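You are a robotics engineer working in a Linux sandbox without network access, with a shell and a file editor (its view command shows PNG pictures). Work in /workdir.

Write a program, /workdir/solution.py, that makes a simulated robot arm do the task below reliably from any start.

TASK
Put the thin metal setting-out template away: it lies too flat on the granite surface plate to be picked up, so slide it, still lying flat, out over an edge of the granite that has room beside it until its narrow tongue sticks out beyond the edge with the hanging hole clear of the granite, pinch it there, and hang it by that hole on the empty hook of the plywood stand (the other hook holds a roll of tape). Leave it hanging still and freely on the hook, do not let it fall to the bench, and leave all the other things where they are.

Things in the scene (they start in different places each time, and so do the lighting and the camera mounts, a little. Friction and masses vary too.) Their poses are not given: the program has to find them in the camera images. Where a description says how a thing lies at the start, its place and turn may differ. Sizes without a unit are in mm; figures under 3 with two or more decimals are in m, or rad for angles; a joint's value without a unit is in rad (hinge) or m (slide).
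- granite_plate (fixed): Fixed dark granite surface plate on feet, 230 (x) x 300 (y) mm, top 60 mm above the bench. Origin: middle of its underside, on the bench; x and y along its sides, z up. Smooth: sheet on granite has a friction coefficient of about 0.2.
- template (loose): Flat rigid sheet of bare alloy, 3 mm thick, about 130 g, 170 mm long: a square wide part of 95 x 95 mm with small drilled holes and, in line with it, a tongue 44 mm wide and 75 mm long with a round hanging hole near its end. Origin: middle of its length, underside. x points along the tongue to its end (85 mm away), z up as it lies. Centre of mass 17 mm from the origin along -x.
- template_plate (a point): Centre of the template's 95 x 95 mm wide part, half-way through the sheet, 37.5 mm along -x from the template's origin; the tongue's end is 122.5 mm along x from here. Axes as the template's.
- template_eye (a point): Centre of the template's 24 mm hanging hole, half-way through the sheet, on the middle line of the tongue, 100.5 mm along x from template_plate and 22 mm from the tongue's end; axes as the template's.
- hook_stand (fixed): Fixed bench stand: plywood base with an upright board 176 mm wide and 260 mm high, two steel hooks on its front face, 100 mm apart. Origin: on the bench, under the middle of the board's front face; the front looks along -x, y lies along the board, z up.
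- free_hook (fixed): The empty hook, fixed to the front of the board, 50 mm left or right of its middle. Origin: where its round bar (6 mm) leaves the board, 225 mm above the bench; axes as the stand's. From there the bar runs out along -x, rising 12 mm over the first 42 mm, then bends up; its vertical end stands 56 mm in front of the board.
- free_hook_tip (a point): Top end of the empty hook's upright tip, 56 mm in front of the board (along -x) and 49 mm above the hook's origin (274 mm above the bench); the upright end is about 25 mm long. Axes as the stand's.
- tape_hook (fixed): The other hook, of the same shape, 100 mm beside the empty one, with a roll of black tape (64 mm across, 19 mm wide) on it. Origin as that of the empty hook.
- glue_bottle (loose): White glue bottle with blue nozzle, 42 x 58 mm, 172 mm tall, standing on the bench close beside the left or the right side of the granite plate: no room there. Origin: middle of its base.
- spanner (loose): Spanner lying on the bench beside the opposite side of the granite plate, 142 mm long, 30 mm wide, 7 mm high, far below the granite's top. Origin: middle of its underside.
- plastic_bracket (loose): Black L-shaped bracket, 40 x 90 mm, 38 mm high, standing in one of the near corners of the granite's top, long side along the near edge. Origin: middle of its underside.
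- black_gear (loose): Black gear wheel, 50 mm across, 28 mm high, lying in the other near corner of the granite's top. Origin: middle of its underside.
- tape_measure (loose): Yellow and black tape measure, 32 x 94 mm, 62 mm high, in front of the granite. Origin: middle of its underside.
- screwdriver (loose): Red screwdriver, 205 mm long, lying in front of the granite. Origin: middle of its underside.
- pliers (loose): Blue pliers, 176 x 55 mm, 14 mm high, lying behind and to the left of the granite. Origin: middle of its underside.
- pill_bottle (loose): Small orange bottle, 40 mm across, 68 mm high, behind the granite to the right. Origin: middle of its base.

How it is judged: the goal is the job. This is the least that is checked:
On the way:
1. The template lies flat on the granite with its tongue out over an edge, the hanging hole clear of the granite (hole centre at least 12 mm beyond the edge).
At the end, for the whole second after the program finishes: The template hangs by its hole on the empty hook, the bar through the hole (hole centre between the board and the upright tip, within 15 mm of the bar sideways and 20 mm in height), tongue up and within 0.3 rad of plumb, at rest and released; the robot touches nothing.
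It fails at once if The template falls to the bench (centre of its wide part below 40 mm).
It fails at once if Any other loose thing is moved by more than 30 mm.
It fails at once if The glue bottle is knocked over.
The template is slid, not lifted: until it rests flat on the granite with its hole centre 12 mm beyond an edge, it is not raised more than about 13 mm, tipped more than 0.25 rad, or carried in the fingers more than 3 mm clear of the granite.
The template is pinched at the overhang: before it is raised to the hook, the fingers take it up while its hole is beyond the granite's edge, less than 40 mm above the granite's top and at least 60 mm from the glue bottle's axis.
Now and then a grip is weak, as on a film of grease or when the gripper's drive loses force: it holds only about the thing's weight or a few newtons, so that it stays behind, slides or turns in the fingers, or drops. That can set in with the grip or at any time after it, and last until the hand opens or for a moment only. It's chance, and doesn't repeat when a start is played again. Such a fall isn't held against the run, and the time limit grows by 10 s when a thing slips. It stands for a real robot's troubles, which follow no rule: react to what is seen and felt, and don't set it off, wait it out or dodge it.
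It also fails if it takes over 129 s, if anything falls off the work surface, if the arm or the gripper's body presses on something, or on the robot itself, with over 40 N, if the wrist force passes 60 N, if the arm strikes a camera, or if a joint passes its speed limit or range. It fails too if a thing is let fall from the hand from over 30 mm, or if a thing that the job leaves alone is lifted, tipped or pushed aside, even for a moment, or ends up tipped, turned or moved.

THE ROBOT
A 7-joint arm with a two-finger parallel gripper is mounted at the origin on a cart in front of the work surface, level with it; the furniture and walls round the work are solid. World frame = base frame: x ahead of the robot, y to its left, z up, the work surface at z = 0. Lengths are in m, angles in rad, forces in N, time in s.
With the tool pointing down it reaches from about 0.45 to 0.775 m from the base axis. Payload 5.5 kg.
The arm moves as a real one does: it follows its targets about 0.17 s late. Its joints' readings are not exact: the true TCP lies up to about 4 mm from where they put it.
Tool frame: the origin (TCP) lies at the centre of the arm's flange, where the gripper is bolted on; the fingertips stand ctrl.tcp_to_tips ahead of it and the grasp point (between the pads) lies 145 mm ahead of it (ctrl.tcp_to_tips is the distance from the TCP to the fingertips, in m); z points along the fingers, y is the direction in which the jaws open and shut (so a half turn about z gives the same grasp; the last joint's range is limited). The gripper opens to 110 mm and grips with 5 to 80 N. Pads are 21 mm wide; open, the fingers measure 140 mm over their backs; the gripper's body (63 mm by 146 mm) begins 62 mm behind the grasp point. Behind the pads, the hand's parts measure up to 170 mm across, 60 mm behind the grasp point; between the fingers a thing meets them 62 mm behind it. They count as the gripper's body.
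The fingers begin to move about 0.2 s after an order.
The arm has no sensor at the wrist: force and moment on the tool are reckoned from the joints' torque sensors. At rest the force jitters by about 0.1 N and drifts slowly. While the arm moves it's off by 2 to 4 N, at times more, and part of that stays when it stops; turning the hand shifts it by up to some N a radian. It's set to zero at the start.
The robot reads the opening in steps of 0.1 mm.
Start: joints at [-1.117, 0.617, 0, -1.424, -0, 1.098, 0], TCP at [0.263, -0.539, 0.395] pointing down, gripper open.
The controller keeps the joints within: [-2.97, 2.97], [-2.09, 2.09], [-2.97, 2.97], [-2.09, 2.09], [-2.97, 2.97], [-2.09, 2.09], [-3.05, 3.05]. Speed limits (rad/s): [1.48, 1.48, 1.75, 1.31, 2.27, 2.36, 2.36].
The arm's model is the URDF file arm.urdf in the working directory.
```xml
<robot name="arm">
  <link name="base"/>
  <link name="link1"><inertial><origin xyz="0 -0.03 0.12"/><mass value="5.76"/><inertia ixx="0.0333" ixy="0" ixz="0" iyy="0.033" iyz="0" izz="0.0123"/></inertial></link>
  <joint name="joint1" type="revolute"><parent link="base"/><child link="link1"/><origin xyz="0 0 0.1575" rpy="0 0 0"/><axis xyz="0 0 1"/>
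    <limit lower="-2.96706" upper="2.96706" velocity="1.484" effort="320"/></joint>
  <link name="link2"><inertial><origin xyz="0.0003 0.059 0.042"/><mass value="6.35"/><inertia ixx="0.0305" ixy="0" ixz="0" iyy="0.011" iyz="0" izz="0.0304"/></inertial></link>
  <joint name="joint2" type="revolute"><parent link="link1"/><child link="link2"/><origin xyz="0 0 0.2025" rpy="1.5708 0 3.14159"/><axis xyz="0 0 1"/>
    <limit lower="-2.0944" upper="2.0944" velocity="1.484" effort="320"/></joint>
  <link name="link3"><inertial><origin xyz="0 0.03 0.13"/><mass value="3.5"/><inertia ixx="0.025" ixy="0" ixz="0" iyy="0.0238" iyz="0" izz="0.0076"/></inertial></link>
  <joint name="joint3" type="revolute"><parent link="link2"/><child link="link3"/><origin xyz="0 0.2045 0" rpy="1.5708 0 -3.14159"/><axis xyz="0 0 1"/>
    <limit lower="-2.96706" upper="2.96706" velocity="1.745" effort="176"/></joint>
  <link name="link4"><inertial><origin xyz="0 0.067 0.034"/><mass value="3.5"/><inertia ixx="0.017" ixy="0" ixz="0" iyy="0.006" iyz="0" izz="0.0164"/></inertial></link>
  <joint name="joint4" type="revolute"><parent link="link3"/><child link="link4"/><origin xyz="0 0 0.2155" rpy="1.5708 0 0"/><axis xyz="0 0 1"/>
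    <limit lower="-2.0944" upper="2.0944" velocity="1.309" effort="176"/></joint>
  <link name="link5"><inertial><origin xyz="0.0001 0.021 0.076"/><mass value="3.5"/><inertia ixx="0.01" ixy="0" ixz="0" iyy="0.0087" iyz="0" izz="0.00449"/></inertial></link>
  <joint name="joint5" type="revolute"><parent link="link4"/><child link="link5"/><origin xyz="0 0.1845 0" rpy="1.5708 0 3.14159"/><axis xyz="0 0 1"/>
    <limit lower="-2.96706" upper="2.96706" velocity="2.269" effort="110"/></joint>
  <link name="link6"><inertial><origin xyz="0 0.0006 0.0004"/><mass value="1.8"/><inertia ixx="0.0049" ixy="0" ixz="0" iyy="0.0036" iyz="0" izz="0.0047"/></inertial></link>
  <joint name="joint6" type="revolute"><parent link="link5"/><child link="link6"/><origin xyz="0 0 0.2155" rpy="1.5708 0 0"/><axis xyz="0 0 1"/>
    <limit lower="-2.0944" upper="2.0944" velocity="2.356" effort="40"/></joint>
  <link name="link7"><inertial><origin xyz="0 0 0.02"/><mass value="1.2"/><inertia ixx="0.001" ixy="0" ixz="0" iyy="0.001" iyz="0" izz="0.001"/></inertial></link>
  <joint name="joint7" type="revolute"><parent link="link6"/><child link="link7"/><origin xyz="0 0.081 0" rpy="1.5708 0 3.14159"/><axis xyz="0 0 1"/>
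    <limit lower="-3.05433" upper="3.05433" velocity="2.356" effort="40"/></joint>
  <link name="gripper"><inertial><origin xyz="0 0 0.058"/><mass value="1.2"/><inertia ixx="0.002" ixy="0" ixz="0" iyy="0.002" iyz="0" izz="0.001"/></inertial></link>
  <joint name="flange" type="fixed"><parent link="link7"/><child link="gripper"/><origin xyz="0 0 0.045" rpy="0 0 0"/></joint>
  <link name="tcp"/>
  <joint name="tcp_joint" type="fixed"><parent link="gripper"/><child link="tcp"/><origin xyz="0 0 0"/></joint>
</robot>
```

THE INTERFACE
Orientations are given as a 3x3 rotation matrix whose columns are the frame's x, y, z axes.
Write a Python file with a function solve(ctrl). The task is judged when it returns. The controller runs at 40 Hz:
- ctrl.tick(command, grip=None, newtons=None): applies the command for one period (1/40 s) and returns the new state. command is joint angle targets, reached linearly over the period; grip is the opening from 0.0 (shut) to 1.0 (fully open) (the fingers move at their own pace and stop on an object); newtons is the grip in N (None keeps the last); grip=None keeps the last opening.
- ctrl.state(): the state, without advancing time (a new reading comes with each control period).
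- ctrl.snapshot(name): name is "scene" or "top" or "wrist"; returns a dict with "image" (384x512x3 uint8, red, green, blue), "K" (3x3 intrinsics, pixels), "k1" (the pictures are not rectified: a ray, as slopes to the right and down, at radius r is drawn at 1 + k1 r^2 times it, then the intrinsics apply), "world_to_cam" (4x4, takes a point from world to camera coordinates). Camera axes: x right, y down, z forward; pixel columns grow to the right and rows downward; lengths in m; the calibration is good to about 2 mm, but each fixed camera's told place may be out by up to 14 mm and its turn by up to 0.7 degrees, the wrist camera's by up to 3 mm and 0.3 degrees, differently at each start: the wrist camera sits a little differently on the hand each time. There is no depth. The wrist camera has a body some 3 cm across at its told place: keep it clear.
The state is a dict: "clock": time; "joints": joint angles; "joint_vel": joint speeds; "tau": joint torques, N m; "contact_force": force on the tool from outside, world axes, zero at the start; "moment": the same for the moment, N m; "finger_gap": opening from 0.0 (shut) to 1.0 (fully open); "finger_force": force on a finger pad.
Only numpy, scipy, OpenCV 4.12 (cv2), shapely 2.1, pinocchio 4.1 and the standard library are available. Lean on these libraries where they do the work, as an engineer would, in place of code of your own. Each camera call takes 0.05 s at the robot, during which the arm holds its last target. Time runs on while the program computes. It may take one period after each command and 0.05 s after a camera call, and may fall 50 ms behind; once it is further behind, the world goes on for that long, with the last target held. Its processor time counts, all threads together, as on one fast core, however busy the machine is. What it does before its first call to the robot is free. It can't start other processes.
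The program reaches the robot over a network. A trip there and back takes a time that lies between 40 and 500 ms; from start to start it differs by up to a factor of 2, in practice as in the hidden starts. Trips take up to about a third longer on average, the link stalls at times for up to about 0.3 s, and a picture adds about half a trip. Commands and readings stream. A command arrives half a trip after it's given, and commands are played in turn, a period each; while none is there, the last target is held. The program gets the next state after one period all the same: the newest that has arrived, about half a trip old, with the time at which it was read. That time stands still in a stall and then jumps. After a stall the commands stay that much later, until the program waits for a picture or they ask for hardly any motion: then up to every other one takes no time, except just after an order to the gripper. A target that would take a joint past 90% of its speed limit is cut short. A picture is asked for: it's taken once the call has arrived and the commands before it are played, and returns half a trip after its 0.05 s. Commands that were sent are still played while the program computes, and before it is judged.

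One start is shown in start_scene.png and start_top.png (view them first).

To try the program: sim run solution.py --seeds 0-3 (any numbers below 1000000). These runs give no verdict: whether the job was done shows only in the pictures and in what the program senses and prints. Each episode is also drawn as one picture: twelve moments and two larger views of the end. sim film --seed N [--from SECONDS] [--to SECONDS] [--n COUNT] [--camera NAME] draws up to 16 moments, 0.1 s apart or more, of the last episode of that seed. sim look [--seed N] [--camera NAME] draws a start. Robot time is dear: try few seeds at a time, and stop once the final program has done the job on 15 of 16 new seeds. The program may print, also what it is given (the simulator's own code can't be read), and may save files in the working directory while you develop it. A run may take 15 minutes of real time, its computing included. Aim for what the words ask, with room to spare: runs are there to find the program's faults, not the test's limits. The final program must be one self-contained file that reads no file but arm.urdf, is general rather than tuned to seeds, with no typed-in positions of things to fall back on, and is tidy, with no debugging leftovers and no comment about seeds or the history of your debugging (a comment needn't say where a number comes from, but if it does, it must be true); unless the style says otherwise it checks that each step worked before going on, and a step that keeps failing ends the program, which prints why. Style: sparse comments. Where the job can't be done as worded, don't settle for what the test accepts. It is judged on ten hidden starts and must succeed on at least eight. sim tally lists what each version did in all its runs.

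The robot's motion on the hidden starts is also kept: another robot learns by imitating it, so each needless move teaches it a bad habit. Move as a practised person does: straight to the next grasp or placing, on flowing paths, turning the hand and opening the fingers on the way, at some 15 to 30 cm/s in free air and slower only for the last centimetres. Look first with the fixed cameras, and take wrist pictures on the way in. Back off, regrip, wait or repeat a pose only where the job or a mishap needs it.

View /workdir/start_scene.png

View /workdir/start_top.png

```bash
cd /workdir; ls -la; sim --help; nproc; python -V; python -c "import matplotlib"
```

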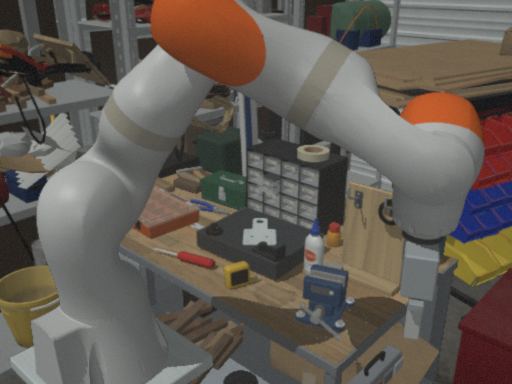

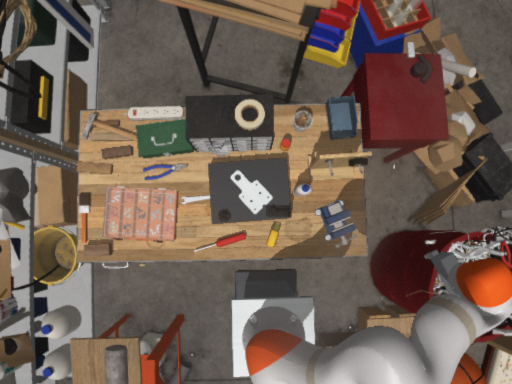

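```text
total 620
drwxr-xr-x  3 agent agent   4096 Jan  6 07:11 .
drwxr-xr-x 23 root  root    4096 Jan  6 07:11 ..
-rw-r--r--  1 agent agent   3282 Jan  1  1970 arm.urdf
drwxr-xr-x  2 agent agent   4096 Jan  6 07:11 pics
-rw-r--r--  1 agent agent 307732 Jan  1  1970 start_scene.png
-rw-r--r--  1 agent agent 303238 Jan  1  1970 start_top.png
usage: sim [-h] {run,look,film,tally} ...

positional arguments:
  {run,look,film,tally}

options:
  -h, --help            show this help message and exit
4
Python 3.13.15
Traceback (most recent call last):
  File "<string>", line 1, in <module>
    import matplotlib
ModuleNotFoundError: No module named 'matplotlib'
```

```bash
cd /workdir; ls -la pics; for c in run look film tally; do sim $c --help; done; cat arm.urdf | head -5; python -c "import PIL; print(PIL.__version__)"; pip list 2>/dev/null
```

```text
total 8
drwxr-xr-x 2 agent agent 4096 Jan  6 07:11 .
drwxr-xr-x 3 agent agent 4096 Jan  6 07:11 ..
usage: sim run [-h] [--seeds SEEDS] [--film] program

positional arguments:
  program

options:
  -h, --help     show this help message and exit
  --seeds SEEDS
  --film
usage: sim look [-h] [--seed SEED] [--camera CAMERA]

options:
  -h, --help       show this help message and exit
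  --seed SEED
  --camera CAMERA
usage: sim film [-h] [--seed SEED] [--from START] [--to STOP] [--n N]
                [--camera CAMERA]

options:
  -h, --help       show this help message and exit
  --seed SEED
  --from START
  --to STOP
  --n N
  --camera CAMERA
usage: sim tally [-h] [program]

positional arguments:
  program

options:
  -h, --help  show this help message and exit
<robot name="arm">
  <link name="base"/>
  <link name="link1"><inertial><origin xyz="0 -0.03 0.12"/><mass value="5.76"/><inertia ixx="0.0333" ixy="0" ixz="0" iyy="0.033" iyz="0" izz="0.0123"/></inertial></link>
  <joint name="joint1" type="revolute"><parent link="base"/><child link="link1"/><origin xyz="0 0 0.1575" rpy="0 0 0"/><axis xyz="0 0 1"/>
    <limit lower="-2.96706" upper="2.96706" velocity="1.484" effort="320"/></joint>
12.3.0
```

```bash
cd /workdir; for s in 1 2 3; do sim look --seed $s; done; sim look --seed 1 --camera wrist;  sim look --seed 1 --camera top; ls -la pics
```

```text
picture: /workdir/pics/look_1.png
picture: /workdir/pics/look_2.png
picture: /workdir/pics/look_3.png
picture: /workdir/pics/look_4.png
picture: /workdir/pics/look_5.png
total 1524
drwxr-xr-x 2 agent agent   4096 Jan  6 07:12 .
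drwxr-xr-x 3 agent agent   4096 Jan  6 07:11 ..
-rw-r--r-- 1 agent agent 313839 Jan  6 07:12 look_1.png
-rw-r--r-- 1 agent agent 316732 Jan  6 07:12 look_2.png
-rw-r--r-- 1 agent agent 319384 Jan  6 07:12 look_3.png
-rw-r--r-- 1 agent agent 286059 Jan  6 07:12 look_4.png
-rw-r--r-- 1 agent agent 309608 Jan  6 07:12 look_5.png
```

```bash
cd /workdir; mkdir -p data; cat > cap.py <<'E'
import numpy as np, pickle, time, os
def solve(ctrl):
    out={}
    s=ctrl.state(); print(s, ctrl.tcp_to_tips)
    for n in ("scene","top","wrist"):
        out[n]=ctrl.snapshot(n); print(n, ctrl.state()['clock'])
    out['state']=ctrl.state()
    for n in ("scene","top","wrist"):
        print(n,out[n]['K'],out[n]['k1'],np.linalg.inv(out[n]['world_to_cam']).round(4), out[n].keys())
    print([a for a in dir(ctrl) if not a.startswith('_')])
    i=0
    while os.path.exists(f'data/cap{i}.pkl'): i+=1
    pickle.dump(out,open(f'data/cap{i}.pkl','wb'))
E
sim run cap.py --seeds 0-1; ls data
```

View /workdir/pics/look_4.png

```text
seed 0: ran (3.03 s)
  peaks (forces smoothed over 0.04 s; joint_speed as a share of its limit): {'wrist_N': 0.03, 'joint_speed': 0.0}
  printed:
    {'clock': 0.0, 'joints': array([-1.11700134e+00,  6.17299445e-01,  2.56509840e-06, -1.42439912e+00,
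            7.54408206e-08,  1.09829600e+00,  2.41268614e-06]), 'joint_vel': array([-3.25344862e-03, -1.33712540e-03, -2.21507334e-03, -7.71356580e-05,
            1.08681029e-03,  4.34501550e-03,  6.70744096e-04]), 'tau': array([-4.61044921e-03, -6.02343031e+01, -5.19420060e-01,  2.47030215e+01,
           -6.45311968e-01, -1.88862273e-03,  4.16501131e-03]), 'contact_force': array([0., 0., 0.]), 'moment': array([-0.00188733, -0.0012208 , -0.00283885]), 'finger_force': 0.0, 'finger_gap': 0.9995294117647059} 0.1575
    scene 0.425
    top 0.9833
    wrist 1.55
    scene [[526.42515306   0.         253.88947165]
     [  0.         526.42515306 194.71415441]
     [  0.           0.           1.        ]] 0.04183796010117558 [[ 0.6648 -0.3175  0.6762 -0.471 ]
     [-0.7461 -0.2385  0.6216 -0.8845]
     [-0.0361 -0.9178 -0.3954  0.7646]
     [ 0.      0.      0.      1.    ]] dict_keys(['image', 'K', 'k1', 'world_to_cam'])
    top [[386.1147761    0.         256.45755558]
     [  0.         386.1147761  188.67500292]
     [  0.           0.           1.        ]] -0.10460560125573641 [[-3.000e-03 -9.976e-01  6.920e-02  4.683e-01]
     [-1.000e+00  2.900e-03 -1.100e-03  7.560e-02]
     [ 9.000e-04 -6.920e-02 -9.976e-01  1.488e+00]
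     [ 0.000e+00  0.000e+00  0.000e+00  1.000e+00]] dict_keys(['image', 'K', 'k1', 'world_to_cam'])
    wrist [[334.00794974   0.         258.19610553]
     [  0.         334.00794974 195.35714288]
     [  0.           0.           1.        ]] -0.057354815399928684 [[-8.991e-01 -4.191e-01 -1.262e-01  3.006e-01]
     [-4.377e-01  8.611e-01  2.588e-01 -6.053e-01]
     [ 2.000e-04  2.879e-01 -9.576e-01  3.749e-01]
     [ 0.000e+00  0.000e+00  0.000e+00  1.000e+00]] dict_keys(['image', 'K', 'k1', 'world_to_cam'])
    ['PlanningError', 'snapshot', 'state', 'tcp_to_tips', 'tick']
seed 1: ran (2.34 s)
  peaks (forces smoothed over 0.04 s; joint_speed as a share of its limit): {'wrist_N': 0.03, 'joint_speed': 0.0}
  printed:
    {'clock': 0.0, 'joints': array([-1.11699974e+00,  6.17300907e-01,  3.39939365e-07, -1.42440071e+00,
            5.26168704e-07,  1.09830022e+00, -7.41067260e-07]), 'joint_vel': array([-0.00280401, -0.00019571,  0.00364873,  0.00258172,  0.00147261,
            0.00201208,  0.00155128]), 'tau': array([-4.01090021e-03, -6.02298419e+01, -5.17275392e-01,  2.47083320e+01,
           -6.41337975e-01, -1.75204032e-04,  4.09516069e-03]), 'contact_force': array([0., 0., 0.]), 'moment': array([ 0.0028014 , -0.00640948,  0.00189631]), 'finger_force': 0.0, 'finger_gap': 0.9995294117647059} 0.1575
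    scene 0.2333
    top 0.6
    wrist 0.95
    scene [[526.42515306   0.         253.88947165]
     [  0.         526.42515306 194.71415441]
     [  0.           0.           1.        ]] 0.04183796010117558 [[ 0.6739 -0.2931  0.6782 -0.4514]
     [-0.7388 -0.2609  0.6214 -0.8637]
     [-0.0052 -0.9198 -0.3923  0.7596]
     [ 0.      0.      0.      1.    ]] dict_keys(['image', 'K', 'k1', 'world_to_cam'])
    top [[386.1147761    0.         256.45755558]
     [  0.         386.1147761  188.67500292]
     [  0.           0.           1.        ]] -0.10460560125573641 [[-1.9000e-02 -9.9880e-01  4.5400e-02  4.5820e-01]
     [-9.9980e-01  1.9000e-02 -1.3000e-03  6.7900e-02]
     [ 4.0000e-04 -4.5400e-02 -9.9900e-01  1.4772e+00]
     [ 0.0000e+00  0.0000e+00  0.0000e+00  1.0000e+00]] dict_keys(['image', 'K', 'k1', 'world_to_cam'])
    wrist [[334.00794974   0.         258.19610553]
     [  0.         334.00794974 195.35714288]
     [  0.           0.           1.        ]] -0.057354815399928684 [[-8.991e-01 -4.191e-01 -1.262e-01  3.006e-01]
     [-4.377e-01  8.611e-01  2.588e-01 -6.053e-01]
     [ 2.000e-04  2.879e-01 -9.576e-01  3.749e-01]
     [ 0.000e+00  0.000e+00  0.000e+00  1.000e+00]] dict_keys(['image', 'K', 'k1', 'world_to_cam'])
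    ['PlanningError', 'snapshot', 'state', 'tcp_to_tips', 'tick']
2 run
cap0.pkl
cap1.pkl
```

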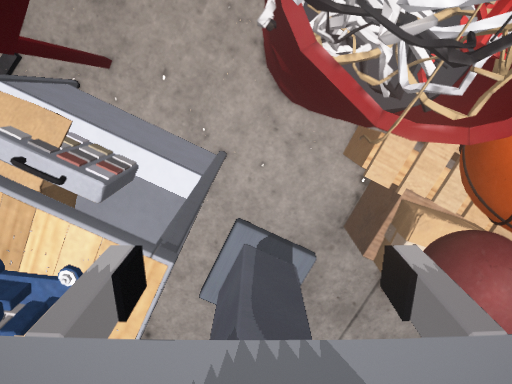

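```bash
cd /workdir; sed -i '/print(/d; s/^    s=ctrl.state.*//' cap.py; cat > cap.py <<'E'
import numpy as np, pickle, time, os
def solve(ctrl):
    out={}
    for n in ("scene","top","wrist"):
        out[n]=ctrl.snapshot(n)
    out['state']=ctrl.state()
    i=0
    while os.path.exists(f'data/cap{i}.pkl'): i+=1
    pickle.dump(out,open(f'data/cap{i}.pkl','wb'))
    print(i, out['top']['world_to_cam'][:3,3])
E
for s in 2 3 4 5 6 7 8 9 10 11; do sim run cap.py --seeds $s | grep -v peaks | tr '\n' ' '; echo; done
cat > util.py <<'E'
import numpy as np, cv2, pickle
def proj(s,P):
    P=np.asarray(P,float); c=P@s['world_to_cam'][:3,:3].T+s['world_to_cam'][:3,3]
    xy=c[...,:2]/c[...,2:]; xy=xy*(1+s['k1']*(xy**2).sum(-1,keepdims=True))
    return xy*[s['K'][0,0],s['K'][1,1]]+s['K'][:2,2]
def ortho(s,z,x0,x1,y0,y1,res):
    xs=np.arange(x1,x0,-res); ys=np.arange(y1,y0,-res)
    X,Y=np.meshgrid(xs,ys,indexing='ij'); uv=proj(s,np.stack([X,Y,0*X+z],-1)).astype(np.float32)
    return cv2.remap(s['image'],uv[...,0],uv[...,1],cv2.INTER_CUBIC)
def save(n,im): cv2.imwrite(n,im[...,::-1])
def load(n): return pickle.load(open(n,'rb'))
E
python - <<'E'
from util import *
ims=[ortho(load(f'data/cap{i}.pkl')['top'],0.06,0.3,0.95,-0.5,0.4,0.0015) for i in range(12)]
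save('m.png',np.vstack([np.hstack(ims[i:i+3]) for i in range(0,12,3)]))
ims=[cv2.resize(load(f'data/cap{i}.pkl')['scene']['image'][140:340,170:450],None,fx=2.2,fy=2.2,interpolation=cv2.INTER_CUBIC) for i in range(12)]
save('m2.png',np.vstack([np.hstack(ims[i:i+3]) for i in range(0,12,3)]))
E
```

View /workdir/m.png

View /workdir/m2.png

```text
seed 2: ran (3.13 s)   printed:     2 [0.08107087 0.55511588 1.47903848] 1 run 
seed 3: ran (2.41 s)   printed:     3 [0.06039191 0.54433741 1.4815546 ] 1 run 
seed 4: ran (2.6 s)   printed:     4 [0.07517249 0.56348402 1.43398371] 1 run 
seed 5: ran (2.32 s)   printed:     5 [0.07126946 0.55500261 1.46342818] 1 run 
seed 6: ran (2.37 s)   printed:     6 [0.0332117  0.54494654 1.47597153] 1 run 
seed 7: ran (3.15 s)   printed:     7 [0.0390886  0.54290967 1.44805337] 1 run 
seed 8: ran (2.34 s)   printed:     8 [0.06068783 0.56030937 1.46130889] 1 run 
seed 9: ran (2.5 s)   printed:     9 [0.07818772 0.56707501 1.46163369] 1 run 
seed 10: ran (2.35 s)   printed:     10 [0.05934425 0.54507049 1.47802555] 1 run 
seed 11: ran (2.67 s)   printed:     11 [0.0565261  0.56161435 1.43548024] 1 run
```

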